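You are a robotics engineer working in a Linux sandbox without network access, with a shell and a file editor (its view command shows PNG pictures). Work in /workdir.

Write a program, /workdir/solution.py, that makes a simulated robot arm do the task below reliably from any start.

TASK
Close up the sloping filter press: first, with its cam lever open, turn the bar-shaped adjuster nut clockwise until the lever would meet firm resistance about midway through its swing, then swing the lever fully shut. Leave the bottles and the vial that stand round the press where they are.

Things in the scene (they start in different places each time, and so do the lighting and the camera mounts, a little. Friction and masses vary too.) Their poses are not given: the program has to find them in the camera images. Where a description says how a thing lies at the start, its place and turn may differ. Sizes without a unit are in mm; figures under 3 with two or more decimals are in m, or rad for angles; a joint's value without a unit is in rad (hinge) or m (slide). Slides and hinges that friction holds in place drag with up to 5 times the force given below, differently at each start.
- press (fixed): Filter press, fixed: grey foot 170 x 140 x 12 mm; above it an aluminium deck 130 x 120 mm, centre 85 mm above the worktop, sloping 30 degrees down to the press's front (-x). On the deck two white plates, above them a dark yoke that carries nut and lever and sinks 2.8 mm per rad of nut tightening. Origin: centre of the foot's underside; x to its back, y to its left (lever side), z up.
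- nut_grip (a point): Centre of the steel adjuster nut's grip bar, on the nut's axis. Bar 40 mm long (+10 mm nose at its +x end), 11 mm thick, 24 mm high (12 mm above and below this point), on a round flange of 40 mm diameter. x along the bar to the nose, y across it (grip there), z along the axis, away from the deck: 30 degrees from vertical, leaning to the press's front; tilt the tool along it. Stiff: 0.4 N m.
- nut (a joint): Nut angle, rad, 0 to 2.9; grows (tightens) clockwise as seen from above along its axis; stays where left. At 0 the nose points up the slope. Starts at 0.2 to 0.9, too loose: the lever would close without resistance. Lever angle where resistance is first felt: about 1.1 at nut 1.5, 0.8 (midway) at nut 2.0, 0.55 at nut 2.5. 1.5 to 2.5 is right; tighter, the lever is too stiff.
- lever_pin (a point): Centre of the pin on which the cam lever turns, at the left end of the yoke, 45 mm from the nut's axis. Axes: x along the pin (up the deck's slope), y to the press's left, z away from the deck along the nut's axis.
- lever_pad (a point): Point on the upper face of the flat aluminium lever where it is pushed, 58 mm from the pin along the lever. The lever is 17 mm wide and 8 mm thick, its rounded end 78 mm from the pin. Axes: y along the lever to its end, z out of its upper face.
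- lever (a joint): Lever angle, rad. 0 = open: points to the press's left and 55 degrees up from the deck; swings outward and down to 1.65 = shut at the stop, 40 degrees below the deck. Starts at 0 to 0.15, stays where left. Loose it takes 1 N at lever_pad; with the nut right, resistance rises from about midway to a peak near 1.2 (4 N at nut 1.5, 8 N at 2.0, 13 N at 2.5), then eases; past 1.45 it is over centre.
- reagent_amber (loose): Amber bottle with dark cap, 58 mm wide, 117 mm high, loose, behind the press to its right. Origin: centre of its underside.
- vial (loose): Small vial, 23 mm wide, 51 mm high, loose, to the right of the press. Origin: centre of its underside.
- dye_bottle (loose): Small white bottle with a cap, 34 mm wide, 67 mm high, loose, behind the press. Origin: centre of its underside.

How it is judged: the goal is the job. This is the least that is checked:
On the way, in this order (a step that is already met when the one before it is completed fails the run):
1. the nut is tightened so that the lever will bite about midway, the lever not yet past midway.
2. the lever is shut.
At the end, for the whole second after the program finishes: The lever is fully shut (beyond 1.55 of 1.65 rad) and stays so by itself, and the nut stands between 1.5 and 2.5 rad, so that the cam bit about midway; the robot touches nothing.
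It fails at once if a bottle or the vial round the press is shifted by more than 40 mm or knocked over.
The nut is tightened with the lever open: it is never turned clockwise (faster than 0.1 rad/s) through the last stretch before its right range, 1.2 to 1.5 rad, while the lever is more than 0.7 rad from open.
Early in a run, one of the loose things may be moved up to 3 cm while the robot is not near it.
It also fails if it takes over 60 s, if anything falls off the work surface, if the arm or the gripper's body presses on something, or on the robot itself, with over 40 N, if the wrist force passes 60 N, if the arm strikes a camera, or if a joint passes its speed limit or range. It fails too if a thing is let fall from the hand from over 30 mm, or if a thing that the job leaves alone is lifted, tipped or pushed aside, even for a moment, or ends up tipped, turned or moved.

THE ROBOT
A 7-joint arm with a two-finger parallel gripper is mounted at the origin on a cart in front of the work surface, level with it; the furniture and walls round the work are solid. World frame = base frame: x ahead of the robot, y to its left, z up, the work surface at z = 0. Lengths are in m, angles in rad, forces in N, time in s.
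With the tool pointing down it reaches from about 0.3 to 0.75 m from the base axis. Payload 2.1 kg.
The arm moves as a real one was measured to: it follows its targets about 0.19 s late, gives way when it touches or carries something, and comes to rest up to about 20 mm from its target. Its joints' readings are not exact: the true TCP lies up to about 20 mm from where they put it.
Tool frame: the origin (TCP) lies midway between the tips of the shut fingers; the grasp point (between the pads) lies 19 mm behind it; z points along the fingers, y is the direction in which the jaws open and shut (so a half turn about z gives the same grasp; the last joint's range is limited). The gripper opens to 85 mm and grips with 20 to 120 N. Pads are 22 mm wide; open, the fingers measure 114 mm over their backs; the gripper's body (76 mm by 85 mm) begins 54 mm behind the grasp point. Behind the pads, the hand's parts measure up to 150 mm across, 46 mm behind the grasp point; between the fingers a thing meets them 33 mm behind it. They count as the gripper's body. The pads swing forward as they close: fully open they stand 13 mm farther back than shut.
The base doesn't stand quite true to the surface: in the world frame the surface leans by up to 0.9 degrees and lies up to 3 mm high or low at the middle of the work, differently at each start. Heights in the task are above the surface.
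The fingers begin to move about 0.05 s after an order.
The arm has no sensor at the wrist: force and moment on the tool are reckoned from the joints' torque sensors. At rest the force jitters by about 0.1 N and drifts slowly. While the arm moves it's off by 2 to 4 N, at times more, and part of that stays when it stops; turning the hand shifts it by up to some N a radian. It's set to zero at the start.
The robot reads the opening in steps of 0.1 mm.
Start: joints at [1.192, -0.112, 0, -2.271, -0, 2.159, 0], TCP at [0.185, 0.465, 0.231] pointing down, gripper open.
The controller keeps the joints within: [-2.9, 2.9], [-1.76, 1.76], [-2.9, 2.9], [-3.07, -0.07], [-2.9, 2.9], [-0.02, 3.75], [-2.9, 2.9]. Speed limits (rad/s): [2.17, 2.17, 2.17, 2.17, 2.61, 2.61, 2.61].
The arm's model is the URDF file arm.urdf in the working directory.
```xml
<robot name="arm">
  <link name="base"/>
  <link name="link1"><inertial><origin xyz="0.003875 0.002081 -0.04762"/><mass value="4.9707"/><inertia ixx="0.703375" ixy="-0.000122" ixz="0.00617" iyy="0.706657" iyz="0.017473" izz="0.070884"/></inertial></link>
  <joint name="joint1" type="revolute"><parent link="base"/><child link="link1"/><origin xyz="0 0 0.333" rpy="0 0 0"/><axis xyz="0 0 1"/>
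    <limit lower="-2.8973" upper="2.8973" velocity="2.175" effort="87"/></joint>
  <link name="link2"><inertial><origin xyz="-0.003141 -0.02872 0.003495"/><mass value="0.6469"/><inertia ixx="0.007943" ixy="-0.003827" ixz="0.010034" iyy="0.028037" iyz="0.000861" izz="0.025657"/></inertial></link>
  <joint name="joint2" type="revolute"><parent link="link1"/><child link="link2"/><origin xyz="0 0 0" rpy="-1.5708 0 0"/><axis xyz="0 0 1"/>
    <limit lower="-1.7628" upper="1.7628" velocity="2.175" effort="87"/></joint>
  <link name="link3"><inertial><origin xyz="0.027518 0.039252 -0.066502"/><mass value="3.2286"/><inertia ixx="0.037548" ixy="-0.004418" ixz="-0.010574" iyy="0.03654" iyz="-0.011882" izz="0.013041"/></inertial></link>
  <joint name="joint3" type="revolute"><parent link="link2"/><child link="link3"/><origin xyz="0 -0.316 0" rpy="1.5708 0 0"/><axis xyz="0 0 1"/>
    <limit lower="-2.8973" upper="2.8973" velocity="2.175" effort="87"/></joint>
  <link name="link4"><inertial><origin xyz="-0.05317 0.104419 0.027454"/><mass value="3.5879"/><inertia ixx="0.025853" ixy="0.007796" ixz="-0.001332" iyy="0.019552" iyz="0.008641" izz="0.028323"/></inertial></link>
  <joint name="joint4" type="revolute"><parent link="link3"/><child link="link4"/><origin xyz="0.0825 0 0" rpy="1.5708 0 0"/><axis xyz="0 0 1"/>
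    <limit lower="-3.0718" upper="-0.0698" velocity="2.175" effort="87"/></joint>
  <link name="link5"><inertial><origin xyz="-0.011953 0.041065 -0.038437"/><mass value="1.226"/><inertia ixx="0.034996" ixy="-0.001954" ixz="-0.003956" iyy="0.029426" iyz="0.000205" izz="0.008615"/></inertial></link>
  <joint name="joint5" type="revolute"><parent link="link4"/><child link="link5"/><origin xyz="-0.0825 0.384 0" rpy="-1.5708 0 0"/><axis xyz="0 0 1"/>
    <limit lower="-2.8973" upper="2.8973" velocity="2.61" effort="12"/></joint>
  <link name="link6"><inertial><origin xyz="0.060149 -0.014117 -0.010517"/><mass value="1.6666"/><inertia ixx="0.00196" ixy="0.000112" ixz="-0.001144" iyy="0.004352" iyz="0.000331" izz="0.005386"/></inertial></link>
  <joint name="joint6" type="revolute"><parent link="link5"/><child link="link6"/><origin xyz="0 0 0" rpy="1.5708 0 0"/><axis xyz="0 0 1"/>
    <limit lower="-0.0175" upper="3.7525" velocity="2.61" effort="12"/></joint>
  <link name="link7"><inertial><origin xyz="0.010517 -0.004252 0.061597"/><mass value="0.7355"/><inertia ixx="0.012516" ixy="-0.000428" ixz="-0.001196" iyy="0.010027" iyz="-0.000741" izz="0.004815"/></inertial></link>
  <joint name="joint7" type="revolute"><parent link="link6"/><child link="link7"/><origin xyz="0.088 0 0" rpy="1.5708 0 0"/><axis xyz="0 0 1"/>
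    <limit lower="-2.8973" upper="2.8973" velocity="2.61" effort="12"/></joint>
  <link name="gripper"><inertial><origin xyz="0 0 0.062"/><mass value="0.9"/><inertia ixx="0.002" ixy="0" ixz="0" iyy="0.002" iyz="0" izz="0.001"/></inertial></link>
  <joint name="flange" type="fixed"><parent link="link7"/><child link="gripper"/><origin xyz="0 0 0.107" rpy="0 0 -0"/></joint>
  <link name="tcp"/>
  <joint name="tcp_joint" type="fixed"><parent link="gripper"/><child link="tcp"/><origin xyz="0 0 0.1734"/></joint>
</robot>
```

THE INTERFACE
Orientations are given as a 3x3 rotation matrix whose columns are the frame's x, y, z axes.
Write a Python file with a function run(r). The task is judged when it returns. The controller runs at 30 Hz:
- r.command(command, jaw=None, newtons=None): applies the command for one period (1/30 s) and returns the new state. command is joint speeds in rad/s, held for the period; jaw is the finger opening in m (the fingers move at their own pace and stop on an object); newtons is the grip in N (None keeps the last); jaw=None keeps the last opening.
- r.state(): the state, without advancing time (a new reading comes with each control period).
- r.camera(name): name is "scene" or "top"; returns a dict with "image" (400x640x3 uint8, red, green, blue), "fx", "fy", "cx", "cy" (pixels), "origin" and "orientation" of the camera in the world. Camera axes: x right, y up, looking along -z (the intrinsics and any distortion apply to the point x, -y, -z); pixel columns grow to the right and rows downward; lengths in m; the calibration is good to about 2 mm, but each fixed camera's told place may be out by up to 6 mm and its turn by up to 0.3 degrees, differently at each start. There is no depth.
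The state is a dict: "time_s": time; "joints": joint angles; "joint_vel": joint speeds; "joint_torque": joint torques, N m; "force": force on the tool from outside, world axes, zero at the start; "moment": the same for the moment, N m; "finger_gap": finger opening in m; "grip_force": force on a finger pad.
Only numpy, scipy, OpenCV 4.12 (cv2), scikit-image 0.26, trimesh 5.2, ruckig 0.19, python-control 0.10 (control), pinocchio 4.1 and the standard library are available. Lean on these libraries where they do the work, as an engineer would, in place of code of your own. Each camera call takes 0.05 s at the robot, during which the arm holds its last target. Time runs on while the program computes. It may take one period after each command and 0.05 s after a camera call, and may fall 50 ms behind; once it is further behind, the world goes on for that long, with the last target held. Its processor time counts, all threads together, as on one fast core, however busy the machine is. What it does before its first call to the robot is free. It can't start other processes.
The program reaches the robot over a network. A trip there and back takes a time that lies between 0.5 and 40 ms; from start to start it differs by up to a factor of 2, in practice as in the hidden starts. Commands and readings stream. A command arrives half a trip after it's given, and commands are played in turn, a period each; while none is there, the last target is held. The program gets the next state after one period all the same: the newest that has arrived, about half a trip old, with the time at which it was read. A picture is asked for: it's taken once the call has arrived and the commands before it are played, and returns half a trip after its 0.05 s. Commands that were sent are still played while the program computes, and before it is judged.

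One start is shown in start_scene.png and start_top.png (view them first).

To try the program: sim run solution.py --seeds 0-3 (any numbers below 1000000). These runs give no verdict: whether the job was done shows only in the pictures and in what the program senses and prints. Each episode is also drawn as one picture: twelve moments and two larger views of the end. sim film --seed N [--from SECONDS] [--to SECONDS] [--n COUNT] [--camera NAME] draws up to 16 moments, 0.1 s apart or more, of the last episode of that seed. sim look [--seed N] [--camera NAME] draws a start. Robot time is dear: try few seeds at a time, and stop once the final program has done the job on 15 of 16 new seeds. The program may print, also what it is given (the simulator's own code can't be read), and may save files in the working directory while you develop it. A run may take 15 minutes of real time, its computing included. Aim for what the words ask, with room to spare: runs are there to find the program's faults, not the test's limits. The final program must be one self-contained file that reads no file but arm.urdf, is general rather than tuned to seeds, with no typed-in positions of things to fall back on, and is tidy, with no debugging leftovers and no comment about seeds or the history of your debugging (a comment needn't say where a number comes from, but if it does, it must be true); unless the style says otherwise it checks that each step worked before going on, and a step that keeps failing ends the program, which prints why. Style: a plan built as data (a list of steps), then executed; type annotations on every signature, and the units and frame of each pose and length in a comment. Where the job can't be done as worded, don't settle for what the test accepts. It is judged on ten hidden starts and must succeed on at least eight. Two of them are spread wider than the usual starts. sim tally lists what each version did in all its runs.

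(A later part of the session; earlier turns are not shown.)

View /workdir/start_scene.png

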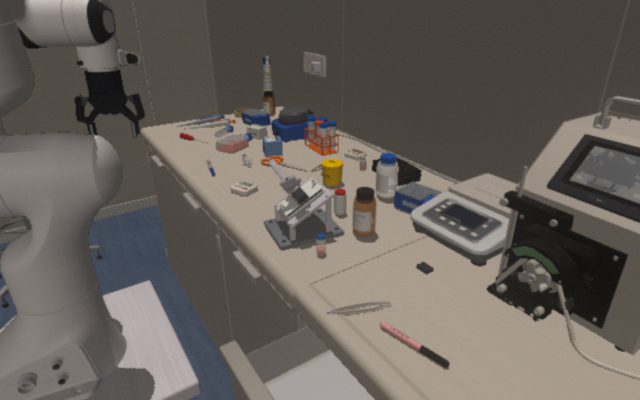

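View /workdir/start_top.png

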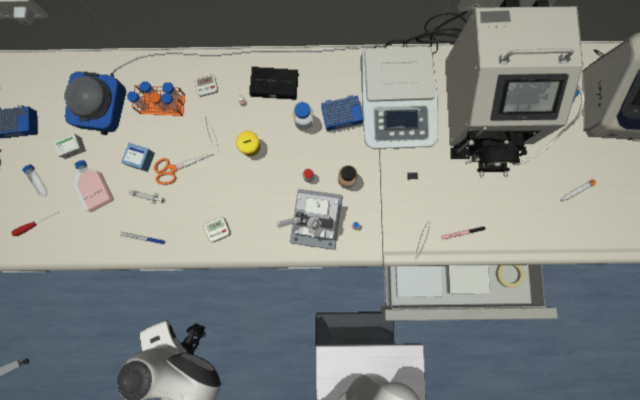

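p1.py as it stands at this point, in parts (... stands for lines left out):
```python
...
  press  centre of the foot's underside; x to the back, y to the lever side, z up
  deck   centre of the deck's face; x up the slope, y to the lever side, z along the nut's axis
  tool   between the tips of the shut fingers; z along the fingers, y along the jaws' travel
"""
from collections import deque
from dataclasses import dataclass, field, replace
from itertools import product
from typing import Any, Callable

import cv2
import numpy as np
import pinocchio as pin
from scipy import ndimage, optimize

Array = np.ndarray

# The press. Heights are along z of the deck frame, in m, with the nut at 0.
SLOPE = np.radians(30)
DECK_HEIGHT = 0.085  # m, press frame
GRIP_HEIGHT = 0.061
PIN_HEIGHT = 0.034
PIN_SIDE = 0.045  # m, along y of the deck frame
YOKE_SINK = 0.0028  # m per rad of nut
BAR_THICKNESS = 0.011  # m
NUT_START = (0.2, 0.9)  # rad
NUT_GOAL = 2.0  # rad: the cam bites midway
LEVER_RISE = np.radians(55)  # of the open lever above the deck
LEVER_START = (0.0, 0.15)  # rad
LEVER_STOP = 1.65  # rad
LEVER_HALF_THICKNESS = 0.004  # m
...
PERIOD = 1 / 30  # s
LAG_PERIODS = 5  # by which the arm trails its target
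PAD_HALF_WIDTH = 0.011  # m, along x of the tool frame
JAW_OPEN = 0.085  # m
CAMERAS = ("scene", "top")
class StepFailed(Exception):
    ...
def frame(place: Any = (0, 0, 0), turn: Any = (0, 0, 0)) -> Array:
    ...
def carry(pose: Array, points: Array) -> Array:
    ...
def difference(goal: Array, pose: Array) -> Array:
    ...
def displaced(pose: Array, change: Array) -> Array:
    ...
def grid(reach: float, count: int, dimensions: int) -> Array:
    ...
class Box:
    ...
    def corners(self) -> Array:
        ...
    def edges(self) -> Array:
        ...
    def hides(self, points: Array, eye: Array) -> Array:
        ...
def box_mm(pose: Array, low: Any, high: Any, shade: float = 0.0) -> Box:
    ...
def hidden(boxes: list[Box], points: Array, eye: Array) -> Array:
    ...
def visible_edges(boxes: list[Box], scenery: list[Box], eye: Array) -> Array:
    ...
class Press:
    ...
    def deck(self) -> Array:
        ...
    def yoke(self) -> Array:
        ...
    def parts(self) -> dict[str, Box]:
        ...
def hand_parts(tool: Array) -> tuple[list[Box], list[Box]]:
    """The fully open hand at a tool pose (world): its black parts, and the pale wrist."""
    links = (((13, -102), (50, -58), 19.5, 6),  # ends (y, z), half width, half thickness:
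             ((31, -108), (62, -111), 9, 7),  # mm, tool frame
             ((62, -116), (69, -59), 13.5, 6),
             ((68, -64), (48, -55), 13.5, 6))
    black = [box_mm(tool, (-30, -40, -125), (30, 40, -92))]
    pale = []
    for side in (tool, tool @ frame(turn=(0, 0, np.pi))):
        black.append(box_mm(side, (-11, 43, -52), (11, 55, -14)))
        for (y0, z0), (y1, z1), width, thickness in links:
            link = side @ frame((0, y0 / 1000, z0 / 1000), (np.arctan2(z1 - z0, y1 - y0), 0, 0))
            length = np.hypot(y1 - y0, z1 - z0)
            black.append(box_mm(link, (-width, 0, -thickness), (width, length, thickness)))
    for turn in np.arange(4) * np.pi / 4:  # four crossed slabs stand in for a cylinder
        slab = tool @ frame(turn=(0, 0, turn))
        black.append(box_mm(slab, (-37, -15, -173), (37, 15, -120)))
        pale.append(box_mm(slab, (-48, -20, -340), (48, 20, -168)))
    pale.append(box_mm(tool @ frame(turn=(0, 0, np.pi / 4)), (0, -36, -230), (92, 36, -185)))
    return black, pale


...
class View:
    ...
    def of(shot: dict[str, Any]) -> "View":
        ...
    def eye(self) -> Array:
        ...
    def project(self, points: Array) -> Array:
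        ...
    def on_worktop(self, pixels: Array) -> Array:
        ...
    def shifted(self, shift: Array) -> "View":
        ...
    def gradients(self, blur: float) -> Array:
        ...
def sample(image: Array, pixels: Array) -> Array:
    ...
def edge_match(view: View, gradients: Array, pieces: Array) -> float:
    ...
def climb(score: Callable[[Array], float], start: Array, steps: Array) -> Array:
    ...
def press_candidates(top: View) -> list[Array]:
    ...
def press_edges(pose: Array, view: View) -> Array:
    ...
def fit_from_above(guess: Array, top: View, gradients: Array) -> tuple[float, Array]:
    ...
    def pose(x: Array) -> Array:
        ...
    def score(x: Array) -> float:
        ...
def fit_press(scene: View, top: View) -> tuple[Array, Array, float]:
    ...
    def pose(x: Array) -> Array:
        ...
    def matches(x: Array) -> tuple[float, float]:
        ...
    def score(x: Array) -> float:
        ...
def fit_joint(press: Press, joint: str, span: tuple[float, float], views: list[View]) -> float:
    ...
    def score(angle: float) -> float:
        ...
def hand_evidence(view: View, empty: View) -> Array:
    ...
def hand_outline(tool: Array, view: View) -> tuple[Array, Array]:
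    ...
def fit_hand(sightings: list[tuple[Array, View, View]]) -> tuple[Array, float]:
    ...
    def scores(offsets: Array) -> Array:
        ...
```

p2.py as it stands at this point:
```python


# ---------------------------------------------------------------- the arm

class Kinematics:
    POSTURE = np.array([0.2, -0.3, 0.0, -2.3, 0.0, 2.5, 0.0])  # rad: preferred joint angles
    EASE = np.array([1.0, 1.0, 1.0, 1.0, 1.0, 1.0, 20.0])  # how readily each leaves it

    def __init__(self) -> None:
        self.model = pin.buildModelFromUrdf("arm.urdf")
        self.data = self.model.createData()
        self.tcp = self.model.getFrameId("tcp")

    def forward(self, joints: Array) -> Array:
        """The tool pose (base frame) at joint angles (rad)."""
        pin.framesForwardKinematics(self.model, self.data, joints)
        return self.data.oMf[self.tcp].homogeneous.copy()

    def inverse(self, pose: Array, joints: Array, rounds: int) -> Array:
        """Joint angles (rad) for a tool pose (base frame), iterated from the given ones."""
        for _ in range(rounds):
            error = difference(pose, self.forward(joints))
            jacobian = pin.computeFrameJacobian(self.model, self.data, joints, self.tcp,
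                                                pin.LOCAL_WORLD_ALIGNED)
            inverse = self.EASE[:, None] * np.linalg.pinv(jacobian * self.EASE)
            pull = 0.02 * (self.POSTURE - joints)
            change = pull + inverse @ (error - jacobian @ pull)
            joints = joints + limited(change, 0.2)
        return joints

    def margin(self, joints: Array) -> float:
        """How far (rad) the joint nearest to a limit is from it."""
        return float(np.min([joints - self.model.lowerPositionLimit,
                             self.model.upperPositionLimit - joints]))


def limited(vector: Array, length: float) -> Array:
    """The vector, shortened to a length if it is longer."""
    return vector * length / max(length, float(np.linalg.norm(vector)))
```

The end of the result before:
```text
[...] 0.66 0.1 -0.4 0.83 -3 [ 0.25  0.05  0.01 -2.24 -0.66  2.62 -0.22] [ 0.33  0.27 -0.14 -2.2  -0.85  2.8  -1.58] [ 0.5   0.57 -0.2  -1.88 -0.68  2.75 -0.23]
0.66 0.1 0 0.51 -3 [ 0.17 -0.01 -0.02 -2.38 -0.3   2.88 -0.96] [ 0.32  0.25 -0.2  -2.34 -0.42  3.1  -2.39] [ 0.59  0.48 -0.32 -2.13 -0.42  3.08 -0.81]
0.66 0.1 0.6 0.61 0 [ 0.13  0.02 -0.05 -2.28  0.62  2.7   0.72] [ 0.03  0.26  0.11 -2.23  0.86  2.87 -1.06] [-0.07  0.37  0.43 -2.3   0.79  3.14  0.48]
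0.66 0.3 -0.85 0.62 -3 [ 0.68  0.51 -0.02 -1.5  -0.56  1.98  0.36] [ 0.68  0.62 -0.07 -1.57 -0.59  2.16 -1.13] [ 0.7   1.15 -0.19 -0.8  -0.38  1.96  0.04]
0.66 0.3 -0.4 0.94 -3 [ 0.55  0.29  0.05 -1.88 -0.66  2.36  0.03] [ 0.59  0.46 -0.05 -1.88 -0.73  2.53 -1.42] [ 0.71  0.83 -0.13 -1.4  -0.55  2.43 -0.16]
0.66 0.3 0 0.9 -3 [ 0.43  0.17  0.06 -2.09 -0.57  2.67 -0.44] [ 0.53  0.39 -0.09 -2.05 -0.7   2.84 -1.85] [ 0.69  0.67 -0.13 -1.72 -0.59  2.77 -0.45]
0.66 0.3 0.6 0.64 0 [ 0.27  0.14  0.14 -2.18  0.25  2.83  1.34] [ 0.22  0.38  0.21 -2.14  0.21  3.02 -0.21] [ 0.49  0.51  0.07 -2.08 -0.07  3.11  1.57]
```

```bash
cd /workdir; python - <<'E'
s=open('p1.py').read()
a=s.index('    links = (((13');b=s.index('    pale = []')
s=s[:a]+'''    links = (((13, -102), (50, -58), 15, 6.5),  # ends (y, z), half width, half thickness:
             ((31, -108), (62, -111), 5, 6),  # mm, tool frame
             ((62, -116), (69, -59), 11, 5),
             ((68, -64), (48, -55), 12.5, 6.5))
    black = [box_mm(tool, (-10, -38, -135), (10, 38, -95)),
             box_mm(tool, (-18, -22, -135), (18, 22, -81))]
'''+s[b:]
s=s.replace("(11, 55, -14)","(11, 53, -14)").replace("(-37, -15, -173), (37, 15, -120)","(-35, -14.5, -173), (35, 14.5, -131)")
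s=s.replace("from scipy import ndimage","from ruckig import InputParameter, Ruckig, Trajectory\nfrom scipy import ndimage").replace("Any, Callable","Any, Callable, Iterator")
s+='''

# ---------------------------------------------------------------- the arm

def limited(vector: Array, length: float) -> Array:
    """The vector, shortened to a length if it is longer."""
    return vector * length / max(length, float(np.linalg.norm(vector)))


def progress(seconds: float) -> Iterator[float]:
    """A smooth rise from 0 to 1, a value per period, that would take so long at its top speed."""
    speed = 1 / max(seconds, 0.1)
    request, path = InputParameter(1), Trajectory(1)
    request.current_position, request.target_position = [0.0], [1.0]
    request.max_velocity = [speed]
    request.max_acceleration, request.max_jerk = [3 * speed], [15 * speed]
    Ruckig(1).calculate(request, path)
    for time in np.arange(PERIOD, path.duration + PERIOD, PERIOD):
        yield path.at_time(min(time, path.duration))[0][0]


class Kinematics:
    EASE = np.array([1, 1, 1, 1, 1, 1, 10.0])  # turns about the tool's axis go to the last joint

    def __init__(self) -> None:
        self.model = pin.buildModelFromUrdf("arm.urdf")
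        self.data = self.model.createData()
        self.tcp = self.model.getFrameId("tcp")

    def forward(self, joints: Array) -> Array:
        """The tool pose (base frame) at joint angles (rad)."""
        pin.framesForwardKinematics(self.model, self.data, joints)
        return self.data.oMf[self.tcp].homogeneous.copy()

    def inverse(self, pose: Array, joints: Array) -> Array | None:
        """Joint angles (rad) near the given ones for a tool pose (base frame), if any are found."""
        for _ in range(40):
            error = difference(pose, self.forward(joints))
            if np.abs(error).max() < 1e-5:
                return joints
            jacobian = pin.computeFrameJacobian(self.model, self.data, joints, self.tcp,
                                                pin.LOCAL_WORLD_ALIGNED)
            change = self.EASE * (np.linalg.pinv(jacobian * self.EASE) @ error)
            joints = joints + limited(change, 0.3)
        return None

    def margin(self, joints: Array) -> float:
        """How far (rad) the joint nearest to a limit is from it."""
        return float(np.min([joints - self.model.lowerPositionLimit,
                             self.model.upperPositionLimit - joints]))


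class Arm:
    """Tool control in the world frame, with integral action against the arm's give."""
    GAIN = 2.0  # 1/s
    MAX_TRIM = 0.03, 0.12  # m, rad
    MAX_SPEED = 1.6  # rad/s, all joints together
    BUMP = 20.0  # N

    def __init__(self, robot: Any) -> None:
        self.kinematics = Kinematics()
        self.robot = robot
        self.state = robot.state()
        self.target = np.array(self.state["joints"])  # rad
        self.offset = np.zeros(3)  # m, world: the true tool less where the joints put it
        self.trim = np.zeros(6)  # m and rad, world: added to the goal to make the tool get there
        self.goals = deque([self.tool], maxlen=LAG_PERIODS + 1)  # the latest poses, world

    @property
    def tool(self) -> Array:
        """The tool's pose (world)."""
        return frame(self.offset) @ self.kinematics.forward(self.state["joints"])

    def send(self, joints: Array, **grip: float) -> None:
        """Move the joint target toward the given angles (rad) for one period."""
        if self.kinematics.margin(joints) < 0.02:
            raise StepFailed("a joint would reach its limit")
        speeds = limited((joints - self.target) / PERIOD, self.MAX_SPEED)
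        self.target = self.target + speeds * PERIOD
        self.state = self.robot.command(speeds, **grip)

    def wait(self, seconds: float) -> None:
        for _ in range(round(seconds / PERIOD)):
            self.send(self.target)

    def relax(self) -> None:
        """Take the pose the tool is in as the goal, so that the arm stops straining."""
        self.goals.extend([self.tool] * (LAG_PERIODS + 1))
        self.trim = np.zeros(6)
        start, end = self.target, np.array(self.state["joints"])
        for share in np.linspace(0.125, 1, 8):
            self.send(start + share * (end - start))

    def track(self, goal: Array, insist: bool = True) -> None:
        """Follow a goal pose (world) for one period; unless insisting, yield to what is touched."""
        self.goals.append(goal)
        if insist:
            trim = self.trim + self.GAIN * PERIOD * difference(self.goals[0], self.tool)
            self.trim = np.r_[limited(trim[:3], self.MAX_TRIM[0]),
                              limited(trim[3:], self.MAX_TRIM[1])]
        aim = frame(-self.offset) @ displaced(goal, self.trim)
        joints = self.kinematics.inverse(aim, self.target)
        if joints is None:
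            raise StepFailed("a pose is out of reach")
        self.send(joints)

    def correct(self, change: Array) -> None:
        """Take note that the tool stands so far (m, world) from where it was thought to be."""
        self.offset = self.offset + change
        self.goals.extend([frame(change) @ self.goals[-1]] * (LAG_PERIODS + 1))

    def move_joints(self, joints: Array) -> None:
        """Travel through free space to joint angles (rad)."""
        start = self.target
        for share in progress(np.linalg.norm(joints - start) / (0.8 * self.MAX_SPEED)):
            self.send(start + share * (joints - start))
        self.wait(0.3)
        goal = frame(self.offset) @ self.kinematics.forward(joints)
        self.goals.extend([goal] * (LAG_PERIODS + 1))
        if np.abs(self.state["joints"] - joints).max() > 0.15:
            raise StepFailed("the arm did not follow its joint targets")

    def move(self, goal: Array, speed: float = 0.12, tolerance: float = 0.004) -> None:
        """Go straight to a pose (world) at a speed (m/s) and settle within a tolerance (m)."""
        start = self.goals[-1]
        change = difference(goal, start)
        forces = deque([self.state["force"]], maxlen=20)  # the reading drifts with the pose
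        seconds = max(np.linalg.norm(change[:3]) / speed, np.linalg.norm(change[3:]) / 1.1)
        for share in progress(seconds):
            self.track(displaced(start, share * change))
            forces.append(self.state["force"])
            if np.linalg.norm(forces[-1] - forces[0]) > self.BUMP:
                raise StepFailed("the hand ran into something")
        for period in range(45):
            self.track(goal)
            miss = np.linalg.norm(difference(goal, self.tool)[:3])
            if period >= LAG_PERIODS and miss < tolerance:
                return
        if miss > 2.5 * tolerance:
            raise StepFailed(f"the hand stopped {1000 * miss:.0f} mm from its goal")

    def set_jaws(self, gap: float, newtons: float = 30.0, speed: float = 0.12) -> None:
        """Move the fingers to a gap (m) at a speed (m/s)."""
        start = self.state["finger_gap"]
        for opening in np.linspace(start, gap, 2 + int(abs(gap - start) / speed / PERIOD))[1:]:
            self.send(self.target, jaw=float(min(opening, JAW_OPEN)), newtons=newtons)
        self.wait(0.2)


# ---------------------------------------------------------------- the steps

NUT_TOLERANCE = 0.1  # rad
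JAW_ROUND_BAR = 0.044  # m
JAW_PUSHING = 0.005  # m
TIPS_ON_BAR = (0, 0, GRIP_HEIGHT - 0.007)  # m, yoke frame: 5 mm above the flange
ABOVE_NUT = (0, 0, 0.105)  # m, yoke frame
LOOKOUTS = (((0.04, 0, 0.15), 1.75),  # tool place (m, yoke frame) and turn (rad, as the nut's)
            ((0, 0, 0.135), 0.55))
PARKING = (0, -0.01, 0.16)  # m, yoke frame
PUSH_TURN = np.pi / 2  # rad: jaws along the lever's pin
PUSH_RADIUS = 0.058  # m from the pin
LEVER_SHUT = 1.55  # rad


@dataclass
class Job:
    """What the steps share."""
    arm: Arm
    press: Press = field(init=False)
    empty: list[View] = field(init=False)  # the views before the arm came in
    scene_shift: Array = field(default_factory=lambda: np.zeros(2))  # m, that camera's x and y
    half_turn: float = 0.0  # rad, 0 or pi: which way round the hand is held

    def look(self) -> list[View]:
        scene, top = (View.of(self.arm.robot.camera(name)) for name in CAMERAS)
        return [scene.shifted(self.scene_shift), top]

    def tool_at(self, place: Any, turn: float) -> Array:
        """Tool pose (world) at a place (m, yoke frame), square to a nut at an angle (rad)."""
        about_axis = frame(place, (0, 0, -turn - self.half_turn))
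        return self.press.yoke @ about_axis @ frame(turn=(np.pi, 0, 0))

    def tool_turn(self) -> float:
        """The angle (rad) of a nut to which the jaws are square."""
        along_bar = self.press.deck[:3, :3].T @ self.arm.tool[:3, 0]
        turn = np.arctan2(-along_bar[1], along_bar[0]) - self.half_turn
        return float((turn + np.pi) % (2 * np.pi) - np.pi)

    def tool_on_lever(self, angle: float) -> Array:
        """Tool pose (world) in which the fingertips just touch a lever at an angle (rad)."""
        rise = LEVER_RISE - angle
        stand_off = LEVER_HALF_THICKNESS + PAD_HALF_WIDTH * abs(np.sin(rise))
        lever = frame((0, PIN_SIDE, PIN_HEIGHT), (rise, 0, 0))
        radius = PUSH_RADIUS - 0.006 * np.sin(rise)  # the touching edge changes sides at level
        return self.tool_at(carry(lever, np.array([0, radius, stand_off])), PUSH_TURN)

    def lever_under_tips(self) -> float:
        """The angle (rad) at which the lever would touch the fingertips where they are now."""
        tip = carry(np.linalg.inv(self.press.yoke), self.arm.tool[:3, 3])
        side = tip[1] - PIN_SIDE + np.array([-PAD_HALF_WIDTH, PAD_HALF_WIDTH])
        height = tip[2] - PIN_HEIGHT
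        rises = np.arctan2(height, side) - LEVER_HALF_THICKNESS / np.hypot(height, side)
        return float(LEVER_RISE - rises.min())


def find_press(job: Job) -> None:
    pose, shift, match = fit_press(*job.look())
    if match < 0.33:
        raise StepFailed(f"the press's edges match the pictures poorly ({match:.2f})")
    job.press, job.scene_shift = Press(pose), shift
    job.empty = job.look()


def reach_over_press(job: Job) -> None:
    """Go to the first lookout, in the posture that stays off the joints' limits and changes least
    during the job: the error of the joints' readings then hardly changes either."""
    kinematics = job.arm.kinematics
    job.half_turn = 0.0
    route = [job.tool_at(TIPS_ON_BAR, NUT_START[0]), job.tool_at(TIPS_ON_BAR, NUT_GOAL + 0.2),
             job.tool_on_lever(0.0), job.tool_on_lever(LEVER_STOP + 0.3), job.tool_at(*LOOKOUTS[0])]
    bearing = np.arctan2(job.press.pose[1, 3], job.press.pose[0, 3])
    options = []
    for elbow, wrist in product((-0.5, 0, 0.5), (-1.4, -0.7, 0, 0.7, 1.4)):
        path = [np.array([bearing - elbow, 0, elbow, -2.5, wrist, 2.8, -wrist])]
        for pose in route:
            path.append(kinematics.inverse(pose, path[-1]))
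            if path[-1] is None:
                break
        else:
            travel = np.linalg.norm(np.diff(path[1:], axis=0)[:, :6], axis=1).sum()
            for turn in (0.0, -np.pi, np.pi):
                turned = np.array(path[1:]) + turn * np.eye(7)[6]
                margin = kinematics.margin(turned)
                if margin > 0.04:
                    cost = travel + 0.3 * abs(turned[0, 2]) + 0.2 / margin
                    options.append((cost, abs(turn), turned[-1]))
    if not options:
        raise StepFailed("no posture of the arm reaches both the nut and the lever")
    _, job.half_turn, joints = min(options, key=lambda option: option[0])
    job.arm.move_joints(joints)


def sight_hand(job: Job) -> None:
    """Measure where the hand really is, with the cameras that measured the press."""
    arm, sightings = job.arm, []
    for lookout in LOOKOUTS:
        arm.move(job.tool_at(*lookout), tolerance=0.008)
        arm.set_jaws(JAW_OPEN)
        sightings += [(arm.tool, view, empty) for view, empty in zip(job.look(), job.empty)]
    change, match = fit_hand(sightings)
    if match < 0.25:
        raise StepFailed(f"the hand's outline matches the pictures poorly ({match:.2f})")
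    arm.correct(change)


def feel_nut(job: Job) -> None:
    """With the bar squeezed, let the hand settle on it and read the nut's angle off the hand."""
    arm = job.arm
    for _ in range(6):
        before = job.tool_turn()
        arm.relax()
        gap = arm.state["finger_gap"]
        if abs(gap - BAR_THICKNESS) < 0.0012 and abs(job.tool_turn() - before) < 0.01:
            break
    if abs(gap - BAR_THICKNESS) > 0.0025:
        raise StepFailed(f"the jaws do not lie flat on the bar (gap {1000 * gap:.1f} mm)")
    job.press.nut = job.tool_turn()
    across = arm.tool[:3, 1]  # the bar has centred the hand in this direction
    arm.correct(across * (across @ difference(job.tool_at(TIPS_ON_BAR, 0), arm.tool)[:3]))


def grip_nut(job: Job) -> None:
    arm = job.arm
    arm.set_jaws(JAW_ROUND_BAR)
    arm.move(job.tool_at(ABOVE_NUT, job.press.nut))
    arm.move(job.tool_at(TIPS_ON_BAR, job.press.nut), speed=0.04, tolerance=0.0015)
    arm.set_jaws(0.0, speed=0.05)
    arm.relax()
    arm.set_jaws(0.0, newtons=120.0)
    feel_nut(job)
    print(f"nut gripped at {job.press.nut:.2f} rad")


def tighten_nut(job: Job) -> None:
    """Turn the hand until it really stands at the goal angle; the bar guides its place."""
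    arm = job.arm
    start, turned = arm.goals[-1], 0.0
    for period in range(round(6 / PERIOD)):
        remaining = NUT_GOAL - job.tool_turn()
        wound_up = job.press.nut + turned - job.tool_turn()
        if abs(remaining) < 0.015 or abs(wound_up) > 0.5:
            break
        top_speed = min(0.7, 0.07 * (period + 1))  # rad/s
        turned += np.sign(remaining) * min(top_speed, 0.08 + 2 * abs(remaining)) * PERIOD
        arm.track(start @ frame((0, 0, YOKE_SINK * turned), (0, 0, turned)), insist=False)
    feel_nut(job)
    if abs(job.press.nut - NUT_GOAL) > NUT_TOLERANCE:
        raise StepFailed(f"the nut stands at {job.press.nut:.2f} rad")
    print(f"nut tightened to {job.press.nut:.2f} rad")


def release_nut(job: Job) -> None:
    job.arm.set_jaws(JAW_ROUND_BAR)
    if job.arm.state["finger_gap"] < 2 * BAR_THICKNESS:
        raise StepFailed("the jaws did not open")
    job.arm.move(job.tool_at(ABOVE_NUT, job.tool_turn()), speed=0.08, tolerance=0.008)


def shut_lever(job: Job) -> None:
    """Push the lever round with the fingertips until its stop halts them."""
    arm = job.arm
    arm.set_jaws(JAW_PUSHING)
    angle = -0.25
    arm.move(job.tool_on_lever(angle))
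    reached = deque(maxlen=10)
    for _ in range(round(8 / PERIOD)):
        reached.append(job.lever_under_tips())
        halted = reached[-1] - reached[0] < 0.01
        if halted and reached[-1] > LEVER_SHUT and angle > reached[-1] + 0.1:
            print(f"lever met its stop at {reached[-1]:.2f} rad")
            arm.relax()
            return
        speed = 0.5 if angle < 1.5 else 0.25  # rad/s
        angle = min(angle + speed * PERIOD, reached[-1] + 0.25, LEVER_STOP + 0.25)
        arm.track(job.tool_on_lever(angle))
    raise StepFailed(f"no stop was felt; the fingertips got to {reached[-1]:.2f} rad")


def withdraw(job: Job) -> None:
    """Lift the hand straight out along the nut's axis and park it clear of the lever."""
    tip = carry(np.linalg.inv(job.press.yoke), job.arm.tool[:3, 3])
    lifted = (tip[0], tip[1] + 0.01, max(tip[2], 0.12))  # m, yoke frame
    job.arm.move(job.tool_at(lifted, PUSH_TURN), tolerance=0.01)
    job.arm.move(job.tool_at(PARKING, PUSH_TURN), tolerance=0.01)


def confirm_lever(job: Job) -> None:
    """See from above that the lever has stayed down by itself."""
    seen = fit_joint(job.press, "lever", (0.0, LEVER_STOP), job.look()[1:])
    if seen < 1.45:
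        raise StepFailed(f"the lever is seen at {seen:.2f} rad")
    print(f"lever seen at {seen:.2f} rad")


# ---------------------------------------------------------------- the plan

@dataclass(frozen=True)
class Step:
    name: str
    action: Callable[[Job], None]  # raises StepFailed unless it has worked
    recovery: tuple[Callable[[Job], None], ...] = ()  # done before each further attempt
    attempts: int = 2


PLAN = [
    Step("find the press", find_press),
    Step("reach over the press", reach_over_press),
    Step("sight the hand", sight_hand),
    Step("grip the nut", grip_nut, (release_nut, sight_hand), attempts=3),
    Step("tighten the nut", tighten_nut, (release_nut, grip_nut), attempts=3),
    Step("release the nut", release_nut),
    Step("shut the lever", shut_lever, (withdraw,)),
    Step("withdraw", withdraw),
    Step("confirm that the lever stays shut", confirm_lever, (shut_lever, withdraw)),
]


def execute(step: Step, job: Job) -> bool:
    """Carry out a step, recovering and trying again if it fails; tell whether it worked."""
    for attempt in range(step.attempts):
        try:
            for action in (*(step.recovery if attempt else ()), step.action):
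                action(job)
            return True
        except StepFailed as reason:
            print(f"{step.name}, attempt {attempt + 1}: {reason}")
            job.arm.relax()
    return False


def run(r: Any) -> None:
    job = Job(Arm(r))
    for step in PLAN:
        if not execute(step, job):
            print(f"stopped: could not {step.name}")
            return
    print("the press is closed")
'''
open('solution.py','w').write(s)
E
cat > devtail.py <<'E'

# ---- development logging
import pickle as _pk
_L=dict(log=[],hand=[],marks=[],views=[]);_J=[None];TOUCH=True
np.set_printoptions(precision=2,suppress=True)
def _tip(): return 1000*carry(np.linalg.inv(_J[0].press.deck),_J[0].arm.tool[:3,3])
_send=Arm.send
def send(self,j,**k):
    _send(self,j,**k);_L['log'].append((self.state,self.target,self.offset,self.trim,self.goals[-1]))
Arm.send=send
_cor=Arm.correct
def cor(self,c):
    print('  correct (deck mm)',_J[0].press.deck[:3,:3].T@c*1000,'gap',self.state['finger_gap']);_cor(self,c)
Arm.correct=cor
_fh=fit_hand
def fit_hand(s):
    o=_fh(s);print('  hand match',round(o[1],2));_L['hand'].append(([(t,vars(v),vars(e)) for t,v,e in s],o));return o
_look=Job.look
def look(self):
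    v=_look(self);_L['views'].append([vars(x) for x in v]);return v
Job.look=look
_ex=execute
def execute(step,job):
    _J[0]=job;ok=_ex(step,job);arm=job.arm
    if TOUCH and step.name=='release the nut':
        arm.set_jaws(.002);arm.move(job.tool_at((0,0,.085),1.57),tolerance=.002);f0=arm.state['force']
        for i in range(90):
            arm.track(job.tool_at((0,0,.085-i*.0004),1.57),insist=False)
            if (arm.state['force']-f0)@job.press.deck[:3,2]>8:break
        arm.wait(.2);_L['touch']=_tip()[2]+2.8*job.press.nut;print('  bar top touched at',round(_L['touch'],1),'expected 73',i);arm.move(job.tool_at(ABOVE_NUT,1.57))
    _L['marks'].append((step.name,arm.state['time_s']));_L['press']=vars(job.press);_L['half']=job.half_turn
    if step.name[:5]=='reach':print('  press',job.press.pose[:2,3],pin.log3(job.press.pose[:3,:3])[2].round(2),'q',arm.target)
    return ok
_run=run
def run(r):
    try:_run(r)
    finally:
        print('  ',[round(t,1) for n,t in _L['marks']]);_pk.dump(_L,open('last.pkl','wb'))
E
cat > go.sh <<'E'
cat solution.py devtail.py > dev.py
for s in "$@"; do sim run dev.py --seeds $s; mv last.pkl data/r$s.pkl; done
E
cat > t3.py <<'E'
from solution import *
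import time
np.set_printoptions(precision=2,suppress=True,linewidth=170)
q0=np.array([1.192, -0.112, 0, -2.271, -0, 2.159, 0])
class R:
    def state(s):return dict(joints=q0)
for x,y,yaw in product((.46,.52,.66),(-.08,.1,.3),(-.85,-.4,0,.6)):
    j=Job(Arm(R()));j.press=Press(frame((x,y,0),(0,0,yaw)));o=[];j.arm.move_joints=o.append;K=j.arm.kinematics;t=time.time()
    try:reach_over_press(j)
    except StepFailed as e:print(x,y,yaw,e);continue
    t=time.time()-t;q=o[0];Q=[q]
    lev=j.press.parts()['lever'].corners()
    cl=min(np.linalg.norm(np.vstack([b.corners() for b in hand_parts(K.forward(q0+u*(q-q0)))[0]])[:,None]-lev,axis=2).min() for u in np.linspace(0,1,50))
    zmin=min(K.forward(q0+u*(q-q0))[2,3] for u in np.linspace(0,1,50))
    for P in [j.tool_at(*LOOKOUTS[1]),j.tool_at(TIPS_ON_BAR,.2),j.tool_at(TIPS_ON_BAR,2.2),j.tool_at(ABOVE_NUT,2)]+[j.tool_on_lever(a) for a in(-.25,.5,1,1.5,2.1)]+[j.tool_at((0,.11,.12),1.57),j.tool_at(PARKING,1.57)]:
        A=K.forward(q);d=difference(P,A)
        for u in np.linspace(0,1,15):q=K.inverse(displaced(A,u*d),q);Q.append(q)
    print(x,y,yaw,round(t,2),o[0],np.ptp(Q,axis=0),'margin %.2f lever clear %.3f zmin %.2f'%(K.margin(np.array(Q)),cl,zmin))
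E
OMP_NUM_THREADS=1 python t3.py
```

```text
0.46 -0.08 -0.85 0.04 [ 0.29 -0.52 -0.25 -2.75 -0.84  2.41  0.11] [0.17 0.81 0.13 0.39 0.36 0.41 2.  ] margin 0.23 lever clear 0.094 zmin 0.23
0.46 -0.08 -0.4 0.03 [ 0.3  -0.69 -0.5  -2.88 -0.94  2.61 -0.42] [0.25 1.   0.2  0.49 0.83 0.49 2.11] margin 0.06 lever clear 0.080 zmin 0.23
0.46 -0.08 0 0.03 [-0.86 -0.8   0.73 -2.87  1.12  2.49  0.75] [1.04 0.68 1.24 0.38 0.99 0.63 2.13] margin 0.06 lever clear 0.070 zmin 0.23
0.46 -0.08 0.6 0.03 [-0.78 -0.49  0.35 -2.7   0.88  2.31  0.11] [0.28 0.77 0.29 0.34 0.79 0.54 2.  ] margin 0.03 lever clear 0.060 zmin 0.23
0.46 0.1 -0.85 0.03 [ 0.45 -0.32  0.07 -2.56 -0.65  2.24  0.39] [0.1  0.63 0.11 0.37 0.35 0.3  2.  ] margin 0.46 lever clear 0.098 zmin 0.23
0.46 0.1 -0.4 0.03 [ 0.65 -0.53 -0.26 -2.77 -0.85  2.46  0.03] [0.18 0.83 0.14 0.4  0.41 0.4  2.  ] margin 0.20 lever clear 0.091 zmin 0.23
0.46 0.1 0 0.02 [ 0.69 -0.67 -0.51 -2.88 -0.93  2.63 -0.44] [0.24 1.   0.19 0.5  0.85 0.48 2.12] margin 0.07 lever clear 0.079 zmin 0.23
0.46 0.1 0.6 0.02 [-0.29 -0.63  0.44 -2.83  0.95  2.54  0.55] [0.31 0.9  0.35 0.51 1.47 0.65 2.03] margin 0.03 lever clear 0.061 zmin 0.23
0.46 0.3 -0.85 0.02 [ 0.73  0.07  0.14 -2.09 -0.59  2.    0.63] [0.09 0.47 0.11 0.49 0.16 0.29 2.  ] margin 0.90 lever clear 0.098 zmin 0.23
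0.46 0.3 -0.4 0.02 [ 0.68 -0.13  0.14 -2.38 -0.67  2.32  0.27] [0.09 0.61 0.1  0.41 0.3  0.25 2.  ] margin 0.62 lever clear 0.098 zmin 0.23
0.46 0.3 0 0.02 [ 1.   -0.28 -0.29 -2.56 -0.81  2.56 -0.06] [0.14 0.72 0.13 0.41 0.31 0.31 2.  ] margin 0.40 lever clear 0.092 zmin 0.23
0.46 0.3 0.6 0.03 [-1.73  0.51  2.21 -2.66 -0.94  2.74  2.39] [0.47 1.02 0.48 0.29 0.8  0.71 2.41] margin 0.05 lever clear 0.002 zmin 0.08
0.52 -0.08 -0.85 0.02 [ 0.16 -0.3  -0.14 -2.58 -0.77  2.49  0.06] [0.13 0.7  0.12 0.41 0.31 0.28 2.  ] margin 0.39 lever clear 0.095 zmin 0.23
0.52 -0.08 -0.4 0.03 [ 0.33 -0.44 -0.49 -2.72 -0.86  2.72 -0.44] [0.2  0.84 0.16 0.46 0.61 0.39 2.03] margin 0.23 lever clear 0.081 zmin 0.23
0.52 -0.08 0 0.03 [ 0.29 -0.47 -0.57 -2.78 -0.39  2.87  1.82] [1.21 0.83 1.29 0.59 2.14 0.39 3.6 ] margin -0.76 lever clear 0.066 zmin 0.23
0.52 -0.08 0.6 0.02 [-0.56 -0.29  0.21 -2.56  0.79  2.44  0.23] [0.26 0.62 0.2  0.33 0.73 0.47 2.  ] margin 0.19 lever clear 0.054 zmin 0.23
0.52 0.1 -0.85 0.02 [ 0.3  -0.16  0.15 -2.4  -0.65  2.28  0.33] [0.09 0.6  0.1  0.4  0.31 0.25 2.  ] margin 0.61 lever clear 0.098 zmin 0.23
0.52 0.1 -0.4 0.02 [ 0.46 -0.33 -0.13 -2.62 -0.76  2.57 -0.07] [0.15 0.73 0.14 0.43 0.4  0.25 2.  ] margin 0.34 lever clear 0.092 zmin 0.23
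0.52 0.1 0 0.03 [ 0.66 -0.44 -0.5  -2.72 -0.82  2.76 -0.54] [0.21 0.84 0.17 0.47 0.73 0.38 2.06] margin 0.22 lever clear 0.078 zmin 0.23
0.52 0.1 0.6 0.03 [-0.08 -0.37  0.21 -2.69  0.75  2.69  0.66] [0.34 0.67 0.18 0.45 1.23 0.46 2.02] margin 0.17 lever clear 0.053 zmin 0.23
0.52 0.3 -0.85 0.02 [ 0.77  0.19  0.02 -1.95 -0.59  2.02  0.54] [0.1  0.48 0.08 0.53 0.1  0.29 2.  ] margin 1.05 lever clear 0.098 zmin 0.23
0.52 0.3 -0.4 0.02 [ 0.75 -0.01 -0.02 -2.25 -0.69  2.35  0.21] [0.09 0.59 0.08 0.44 0.18 0.25 2.  ] margin 0.74 lever clear 0.098 zmin 0.23
0.52 0.3 0 0.03 [ 0.77 -0.13 -0.15 -2.44 -0.7   2.65 -0.21] [0.12 0.66 0.14 0.44 0.31 0.25 2.  ] margin 0.52 lever clear 0.093 zmin 0.23
0.52 0.3 0.6 0.02 [ 0.54 -0.18 -0.01 -2.58  0.16  2.91  1.53] [0.28 0.66 0.35 0.37 1.79 0.39 3.12] margin 0.33 lever clear 0.070 zmin 0.22
0.66 -0.08 -0.85 0.02 [ 0.03  0.1  -0.01 -2.14 -0.67  2.48 -0.03] [0.1  0.6  0.1  0.49 0.19 0.26 2.  ] margin 0.82 lever clear 0.098 zmin 0.23
0.66 -0.08 -0.4 0.02 [ 0.21  0.01 -0.31 -2.32 -0.46  2.8  -0.69] [0.14 0.62 0.09 0.41 0.19 0.25 2.  ] margin 0.62 lever clear 0.085 zmin 0.23
0.66 -0.08 0 0.02 [ 0.03 -0.   -0.16 -2.36  0.24  2.87  1.42] [0.37 0.55 0.42 0.27 0.78 0.35 2.22] margin 0.53 lever clear 0.070 zmin 0.22
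0.66 -0.08 0.6 0.03 [-0.26  0.1  -0.   -2.14  0.67  2.48  0.4 ] [0.15 0.44 0.18 0.34 0.45 0.4  2.  ] margin 0.59 lever clear 0.051 zmin 0.23
0.66 0.1 -0.85 0.02 [ 0.34  0.2   0.02 -1.97 -0.65  2.26  0.21] [0.09 0.56 0.06 0.51 0.13 0.28 2.  ] margin 1.02 lever clear 0.098 zmin 0.23
0.66 0.1 -0.4 0.02 [ 0.29  0.06 -0.04 -2.21 -0.64  2.62 -0.25] [0.11 0.61 0.12 0.47 0.24 0.25 2.  ] margin 0.73 lever clear 0.095 zmin 0.23
0.66 0.1 0 0.02 [ 0.25  0.01 -0.09 -2.35 -0.28  2.86 -0.98] [0.16 0.6  0.1  0.41 0.46 0.23 1.99] margin 0.58 lever clear 0.081 zmin 0.22
0.66 0.1 0.6 0.02 [-0.23  0.04  0.32 -2.26  0.58  2.7   0.76] [0.18 0.49 0.15 0.26 0.2  0.46 2.  ] margin 0.57 lever clear 0.054 zmin 0.23
Traceback (most recent call last):
  File "/workdir/t3.py", line 17, in <module>
    for u in np.linspace(0,1,15):q=K.inverse(displaced(A,u*d),q);Q.append(q)
                                   ~~~~~~~~~^^^^^^^^^^^^^^^^^^^^
  File "/workdir/solution.py", line 421, in inverse
    error = difference(pose, self.forward(joints))
                             ~~~~~~~~~~~~^^^^^^^^
  File "/workdir/solution.py", line 415, in forward
    pin.framesForwardKinematics(self.model, self.data, joints)
    ~~~~~~~~~~~~~~~~~~~~~~~~~~~^^^^^^^^^^^^^^^^^^^^^^^^^^^^^^^
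Boost.Python.ArgumentError: Python argument types in
    None.framesForwardKinematics(Model, Data, NoneType)
did not match C++ signature:
    framesForwardKinematics(pinocchio::ModelTpl<double, 0, pinocchio::JointCollectionDefaultTpl> model, pinocchio::DataTpl<double, 0, pinocchio::JointCollectionDefaultTpl> {lvalue} data, Eigen::MatrixBase<Eigen::Matrix<double, -1, 1, 0, -1, 1> > q)
```

```bash
cd /workdir; python - <<'E'
s=open('solution.py').read()
a=s.index('def reach_over_press');b=s.index('def sight_hand')
s=s[:a]+'''def reach_over_press(job: Job) -> None:
    """Go to the first lookout, in the posture that keeps off joint limits and singularities and
    changes least during the job: the error of the joints' readings then hardly changes either."""
    arm, kinematics = job.arm, job.arm.kinematics
    job.half_turn = 0.0
    route = [*(job.tool_at(*lookout) for lookout in LOOKOUTS),
             job.tool_at(TIPS_ON_BAR, NUT_START[0]), job.tool_at(TIPS_ON_BAR, NUT_GOAL + 0.2),
             job.tool_at(ABOVE_NUT, NUT_GOAL),
             *(job.tool_on_lever(angle) for angle in np.linspace(-0.25, LEVER_STOP + 0.35, 5)),
             job.tool_at((0, 0.1, 0.12), PUSH_TURN), job.tool_at(PARKING, PUSH_TURN)]
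    bearing = np.arctan2(job.press.pose[1, 3], job.press.pose[0, 3])
    options = []
    for elbow, wrist in product(np.linspace(-0.9, 0.9, 5), np.linspace(-1.6, 1.6, 5)):
        guess = np.array([bearing - elbow, -0.3, elbow, -2.5, wrist, 2.6, 1.5 - wrist])
        path = kinematics.follow(route, guess)
        if path is None or kinematics.lowest(arm.target, path[0]) < TRAVEL_HEIGHT:
            continue
        travel = np.linalg.norm(np.diff(path[:, :6], axis=0), axis=1).sum()
        agility = min(np.linalg.svdvals(kinematics.jacobian(joints))[-1] for joints in path)
        for turn in (0.0, -np.pi, np.pi):
            turned = path + turn * np.eye(7)[6]
            margin = kinematics.margin(turned)
            if margin > 0.04:
                options.append((travel + 0.1 / agility + 0.4 / margin, abs(turn), turned[0]))
    if not options:
        raise StepFailed("no posture of the arm reaches both the nut and the lever")
    _, job.half_turn, joints = min(options, key=lambda option: option[0])
    arm.move_joints(joints)


'''+s[b:]
s=s.replace('''            jacobian = pin.computeFrameJacobian(self.model, self.data, joints, self.tcp,
                                                pin.LOCAL_WORLD_ALIGNED)
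            change = self.EASE * (np.linalg.pinv(jacobian * self.EASE) @ error)
            joints = joints + limited(change, 0.3)
        return None
''','''            change = self.EASE * (np.linalg.pinv(self.jacobian(joints) * self.EASE) @ error)
            joints = joints + limited(change, 0.3)
        return None

    def follow(self, route: list[Array], joints: Array) -> Array | None:
        """Rows of joint angles (rad) along straight lines between tool poses (base frame)."""
        path = []
        for start, end in zip(route, route[1:]):
            for share in np.linspace(0, 1, 6):
                joints = self.inverse(displaced(start, share * difference(end, start)), joints)
                if joints is None:
                    return None
                path.append(joints)
        return np.array(path)

    def lowest(self, start: Array, end: Array) -> float:
        """The tool's least height (m, base frame) between two sets of joint angles (rad)."""
        return min(self.forward(joints)[2, 3] for joints in np.linspace(start, end, 20))
''')
s=s.replace('''    def inverse(self, pose''','''    def jacobian(self, joints: Array) -> Array:
        """The tool's motion (m and rad, base axes) per rad of each joint."""
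        return pin.computeFrameJacobian(self.model, self.data, joints, self.tcp,
                                        pin.LOCAL_WORLD_ALIGNED)

    def inverse(self, pose''')
s=s.replace("PUSH_TURN = ","TRAVEL_HEIGHT = 0.2  # m, world: above the press and the bottles\nPUSH_TURN = ")
open('solution.py','w').write(s)
E
sed -i 's/1.5,2.1)/1.5,2.0)/; s/zmin))$/zmin),min(np.linalg.svdvals(K.jacobian(q))[-1] for q in Q).round(3))/' t3.py; OMP_NUM_THREADS=1 python t3.py
```

```text
0.46 -0.08 -0.85 0.23 [ 0.41 -0.53 -0.37 -2.74 -0.91  2.36  0.15] [0.17 0.83 0.13 0.37 0.35 0.48 2.  ] margin 0.24 lever clear 0.094 zmin 0.23 0.13
0.46 -0.08 -0.4 0.24 [ 0.5  -0.77 -0.69 -2.86 -1.1   2.49 -0.32] [0.3  1.12 0.25 0.46 0.62 0.69 2.04] margin 0.09 lever clear 0.084 zmin 0.23 0.047
0.46 -0.08 0 0.21 [-0.93 -0.85  0.8  -2.86  1.18  2.43  0.71] [0.88 0.51 1.1  0.35 0.88 0.48 2.08] margin 0.07 lever clear 0.072 zmin 0.23 0.058
0.46 -0.08 0.6 0.21 [-1.12 -0.58  0.66 -2.68  1.05  2.16  0.01] [0.31 0.77 0.49 0.34 0.66 0.59 2.  ] margin 0.05 lever clear 0.065 zmin 0.23 0.071
0.46 0.1 -0.85 0.19 [ 0.77 -0.32 -0.23 -2.55 -0.75  2.18  0.46] [0.1  0.64 0.11 0.36 0.23 0.41 2.  ] margin 0.47 lever clear 0.098 zmin 0.23 0.185
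0.46 0.1 -0.4 0.2 [ 0.79 -0.55 -0.39 -2.76 -0.93  2.4   0.09] [0.18 0.85 0.14 0.39 0.36 0.48 2.  ] margin 0.22 lever clear 0.092 zmin 0.23 0.119
0.46 0.1 0 0.23 [ 0.89 -0.76 -0.7  -2.85 -1.1   2.5  -0.34] [0.3  1.12 0.25 0.47 0.64 0.69 2.04] margin 0.09 lever clear 0.085 zmin 0.23 0.044
0.46 0.1 0.6 0.24 [-0.62 -0.76  0.73 -2.8   1.17  2.34  0.42] [0.87 0.67 1.09 0.33 0.88 0.57 2.  ] margin 0.05 lever clear 0.068 zmin 0.23 0.04
0.46 0.3 -0.85 0.18 [ 0.95  0.07 -0.08 -2.1  -0.57  2.01  0.62] [0.12 0.47 0.08 0.49 0.12 0.29 2.  ] margin 0.90 lever clear 0.098 zmin 0.23 0.16
0.46 0.3 -0.4 0.21 [ 0.9  -0.13 -0.08 -2.38 -0.7   2.31  0.3 ] [0.08 0.6  0.08 0.39 0.2  0.26 2.  ] margin 0.63 lever clear 0.098 zmin 0.23 0.185
0.46 0.3 0 0.21 [ 1.08 -0.28 -0.37 -2.56 -0.84  2.55 -0.04] [0.14 0.73 0.13 0.4  0.31 0.34 2.  ] margin 0.41 lever clear 0.093 zmin 0.23 0.123
0.46 0.3 0.6 0.23 [-0.06 -0.42  0.73 -2.69  0.77  2.81  1.16] [1.99 0.51 2.01 0.21 1.17 0.56 2.47] margin 0.27 lever clear 0.076 zmin 0.23 0.02
0.52 -0.08 -0.85 0.22 [ 0.36 -0.32 -0.33 -2.57 -0.84  2.45  0.11] [0.13 0.72 0.12 0.39 0.3  0.37 2.  ] margin 0.40 lever clear 0.096 zmin 0.23 0.143
0.52 -0.08 -0.4 0.23 [ 0.41 -0.46 -0.56 -2.71 -0.91  2.69 -0.4 ] [0.2  0.86 0.17 0.44 0.49 0.44 2.02] margin 0.24 lever clear 0.081 zmin 0.23 0.057
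0.52 -0.08 0 0.22 [-1.04 -0.63  0.91 -2.69  1.15  2.56  0.74] [0.98 0.58 1.21 0.34 0.75 0.6  2.  ] margin 0.25 lever clear 0.074 zmin 0.23 0.02
0.52 -0.08 0.6 0.23 [-0.76 -0.3   0.4  -2.55  0.86  2.4   0.18] [0.24 0.63 0.23 0.32 0.65 0.53 2.  ] margin 0.20 lever clear 0.055 zmin 0.23 0.09
0.52 0.1 -0.85 0.22 [ 0.51 -0.16 -0.06 -2.4  -0.69  2.26  0.36] [0.08 0.59 0.08 0.39 0.19 0.27 2.  ] margin 0.61 lever clear 0.098 zmin 0.23 0.19
0.52 0.1 -0.4 0.2 [ 0.69 -0.34 -0.35 -2.61 -0.86  2.52 -0.01] [0.15 0.75 0.14 0.4  0.33 0.36 2.  ] margin 0.36 lever clear 0.092 zmin 0.23 0.123
0.52 0.1 0 0.22 [ 0.65 -0.43 -0.49 -2.73 -0.81  2.76 -0.55] [0.21 0.82 0.18 0.46 0.7  0.36 2.06] margin 0.22 lever clear 0.078 zmin 0.23 0.05
0.52 0.1 0.6 0.21 [-0.03 -0.37  0.15 -2.69  0.72  2.7   0.68] [0.36 0.64 0.19 0.44 1.24 0.44 2.03] margin 0.17 lever clear 0.053 zmin 0.23 0.043
0.52 0.3 -0.85 0.19 [ 0.7   0.19  0.09 -1.95 -0.6   2.01  0.55] [0.08 0.48 0.09 0.54 0.1  0.27 2.  ] margin 1.05 lever clear 0.098 zmin 0.23 0.138
0.52 0.3 -0.4 0.22 [ 0.88 -0.01 -0.15 -2.25 -0.69  2.35  0.21] [0.08 0.59 0.08 0.43 0.19 0.25 2.  ] margin 0.74 lever clear 0.098 zmin 0.23 0.174
0.52 0.3 0 0.2 [ 0.82 -0.13 -0.2  -2.44 -0.71  2.64 -0.2 ] [0.12 0.66 0.14 0.43 0.29 0.25 2.  ] margin 0.52 lever clear 0.093 zmin 0.23 0.117
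0.52 0.3 0.6 0.24 [ 0.7  -0.19 -0.19 -2.58  0.06  2.92  1.6 ] [0.23 0.65 0.26 0.3  1.56 0.39 2.92] margin 0.37 lever clear 0.071 zmin 0.22 0.034
0.66 -0.08 -0.85 0.24 [-0.02  0.1   0.04 -2.14 -0.68  2.48 -0.03] [0.11 0.6  0.1  0.49 0.2  0.26 2.  ] margin 0.82 lever clear 0.098 zmin 0.23 0.164
0.66 -0.08 -0.4 0.19 [ 0.27  0.01 -0.37 -2.32 -0.46  2.8  -0.69] [0.15 0.62 0.1  0.4  0.16 0.25 2.  ] margin 0.62 lever clear 0.085 zmin 0.23 0.096
0.66 -0.08 0 0.22 [-0.21 -0.    0.09 -2.36  0.24  2.87  1.41] [0.31 0.53 0.3  0.26 0.59 0.35 2.07] margin 0.53 lever clear 0.070 zmin 0.22 0.077
0.66 -0.08 0.6 0.21 [-0.31  0.1   0.05 -2.14  0.66  2.49  0.4 ] [0.15 0.43 0.18 0.34 0.44 0.41 2.  ] margin 0.59 lever clear 0.051 zmin 0.23 0.118
0.66 0.1 -0.85 0.21 [ 0.26  0.2   0.1  -1.96 -0.67  2.25  0.22] [0.1  0.57 0.07 0.51 0.14 0.28 2.  ] margin 1.02 lever clear 0.098 zmin 0.23 0.146
0.66 0.1 -0.4 0.23 [ 0.26  0.06 -0.01 -2.21 -0.64  2.62 -0.24] [0.11 0.61 0.12 0.48 0.25 0.25 2.  ] margin 0.73 lever clear 0.095 zmin 0.23 0.144
0.66 0.1 0 0.22 [ 0.28  0.01 -0.13 -2.35 -0.28  2.86 -0.98] [0.16 0.59 0.09 0.4  0.42 0.23 1.99] margin 0.56 lever clear 0.081 zmin 0.22 0.086
0.66 0.1 0.6 0.24 [-0.25  0.04  0.33 -2.26  0.57  2.7   0.76] [0.18 0.48 0.14 0.26 0.19 0.46 2.  ] margin 0.57 lever clear 0.054 zmin 0.23 0.079
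Traceback (most recent call last):
  File "/workdir/t3.py", line 17, in <module>
    for u in np.linspace(0,1,15):q=K.inverse(displaced(A,u*d),q);Q.append(q)
                                   ~~~~~~~~~^^^^^^^^^^^^^^^^^^^^
  File "/workdir/solution.py", line 426, in inverse
    error = difference(pose, self.forward(joints))
                             ~~~~~~~~~~~~^^^^^^^^
  File "/workdir/solution.py", line 415, in forward
    pin.framesForwardKinematics(self.model, self.data, joints)
    ~~~~~~~~~~~~~~~~~~~~~~~~~~~^^^^^^^^^^^^^^^^^^^^^^^^^^^^^^^
Boost.Python.ArgumentError: Python argument types in
    None.framesForwardKinematics(Model, Data, NoneType)
did not match C++ signature:
    framesForwardKinematics(pinocchio::ModelTpl<double, 0, pinocchio::JointCollectionDefaultTpl> model, pinocchio::DataTpl<double, 0, pinocchio::JointCollectionDefaultTpl> {lvalue} data, Eigen::MatrixBase<Eigen::Matrix<double, -1, 1, 0, -1, 1> > q)
```

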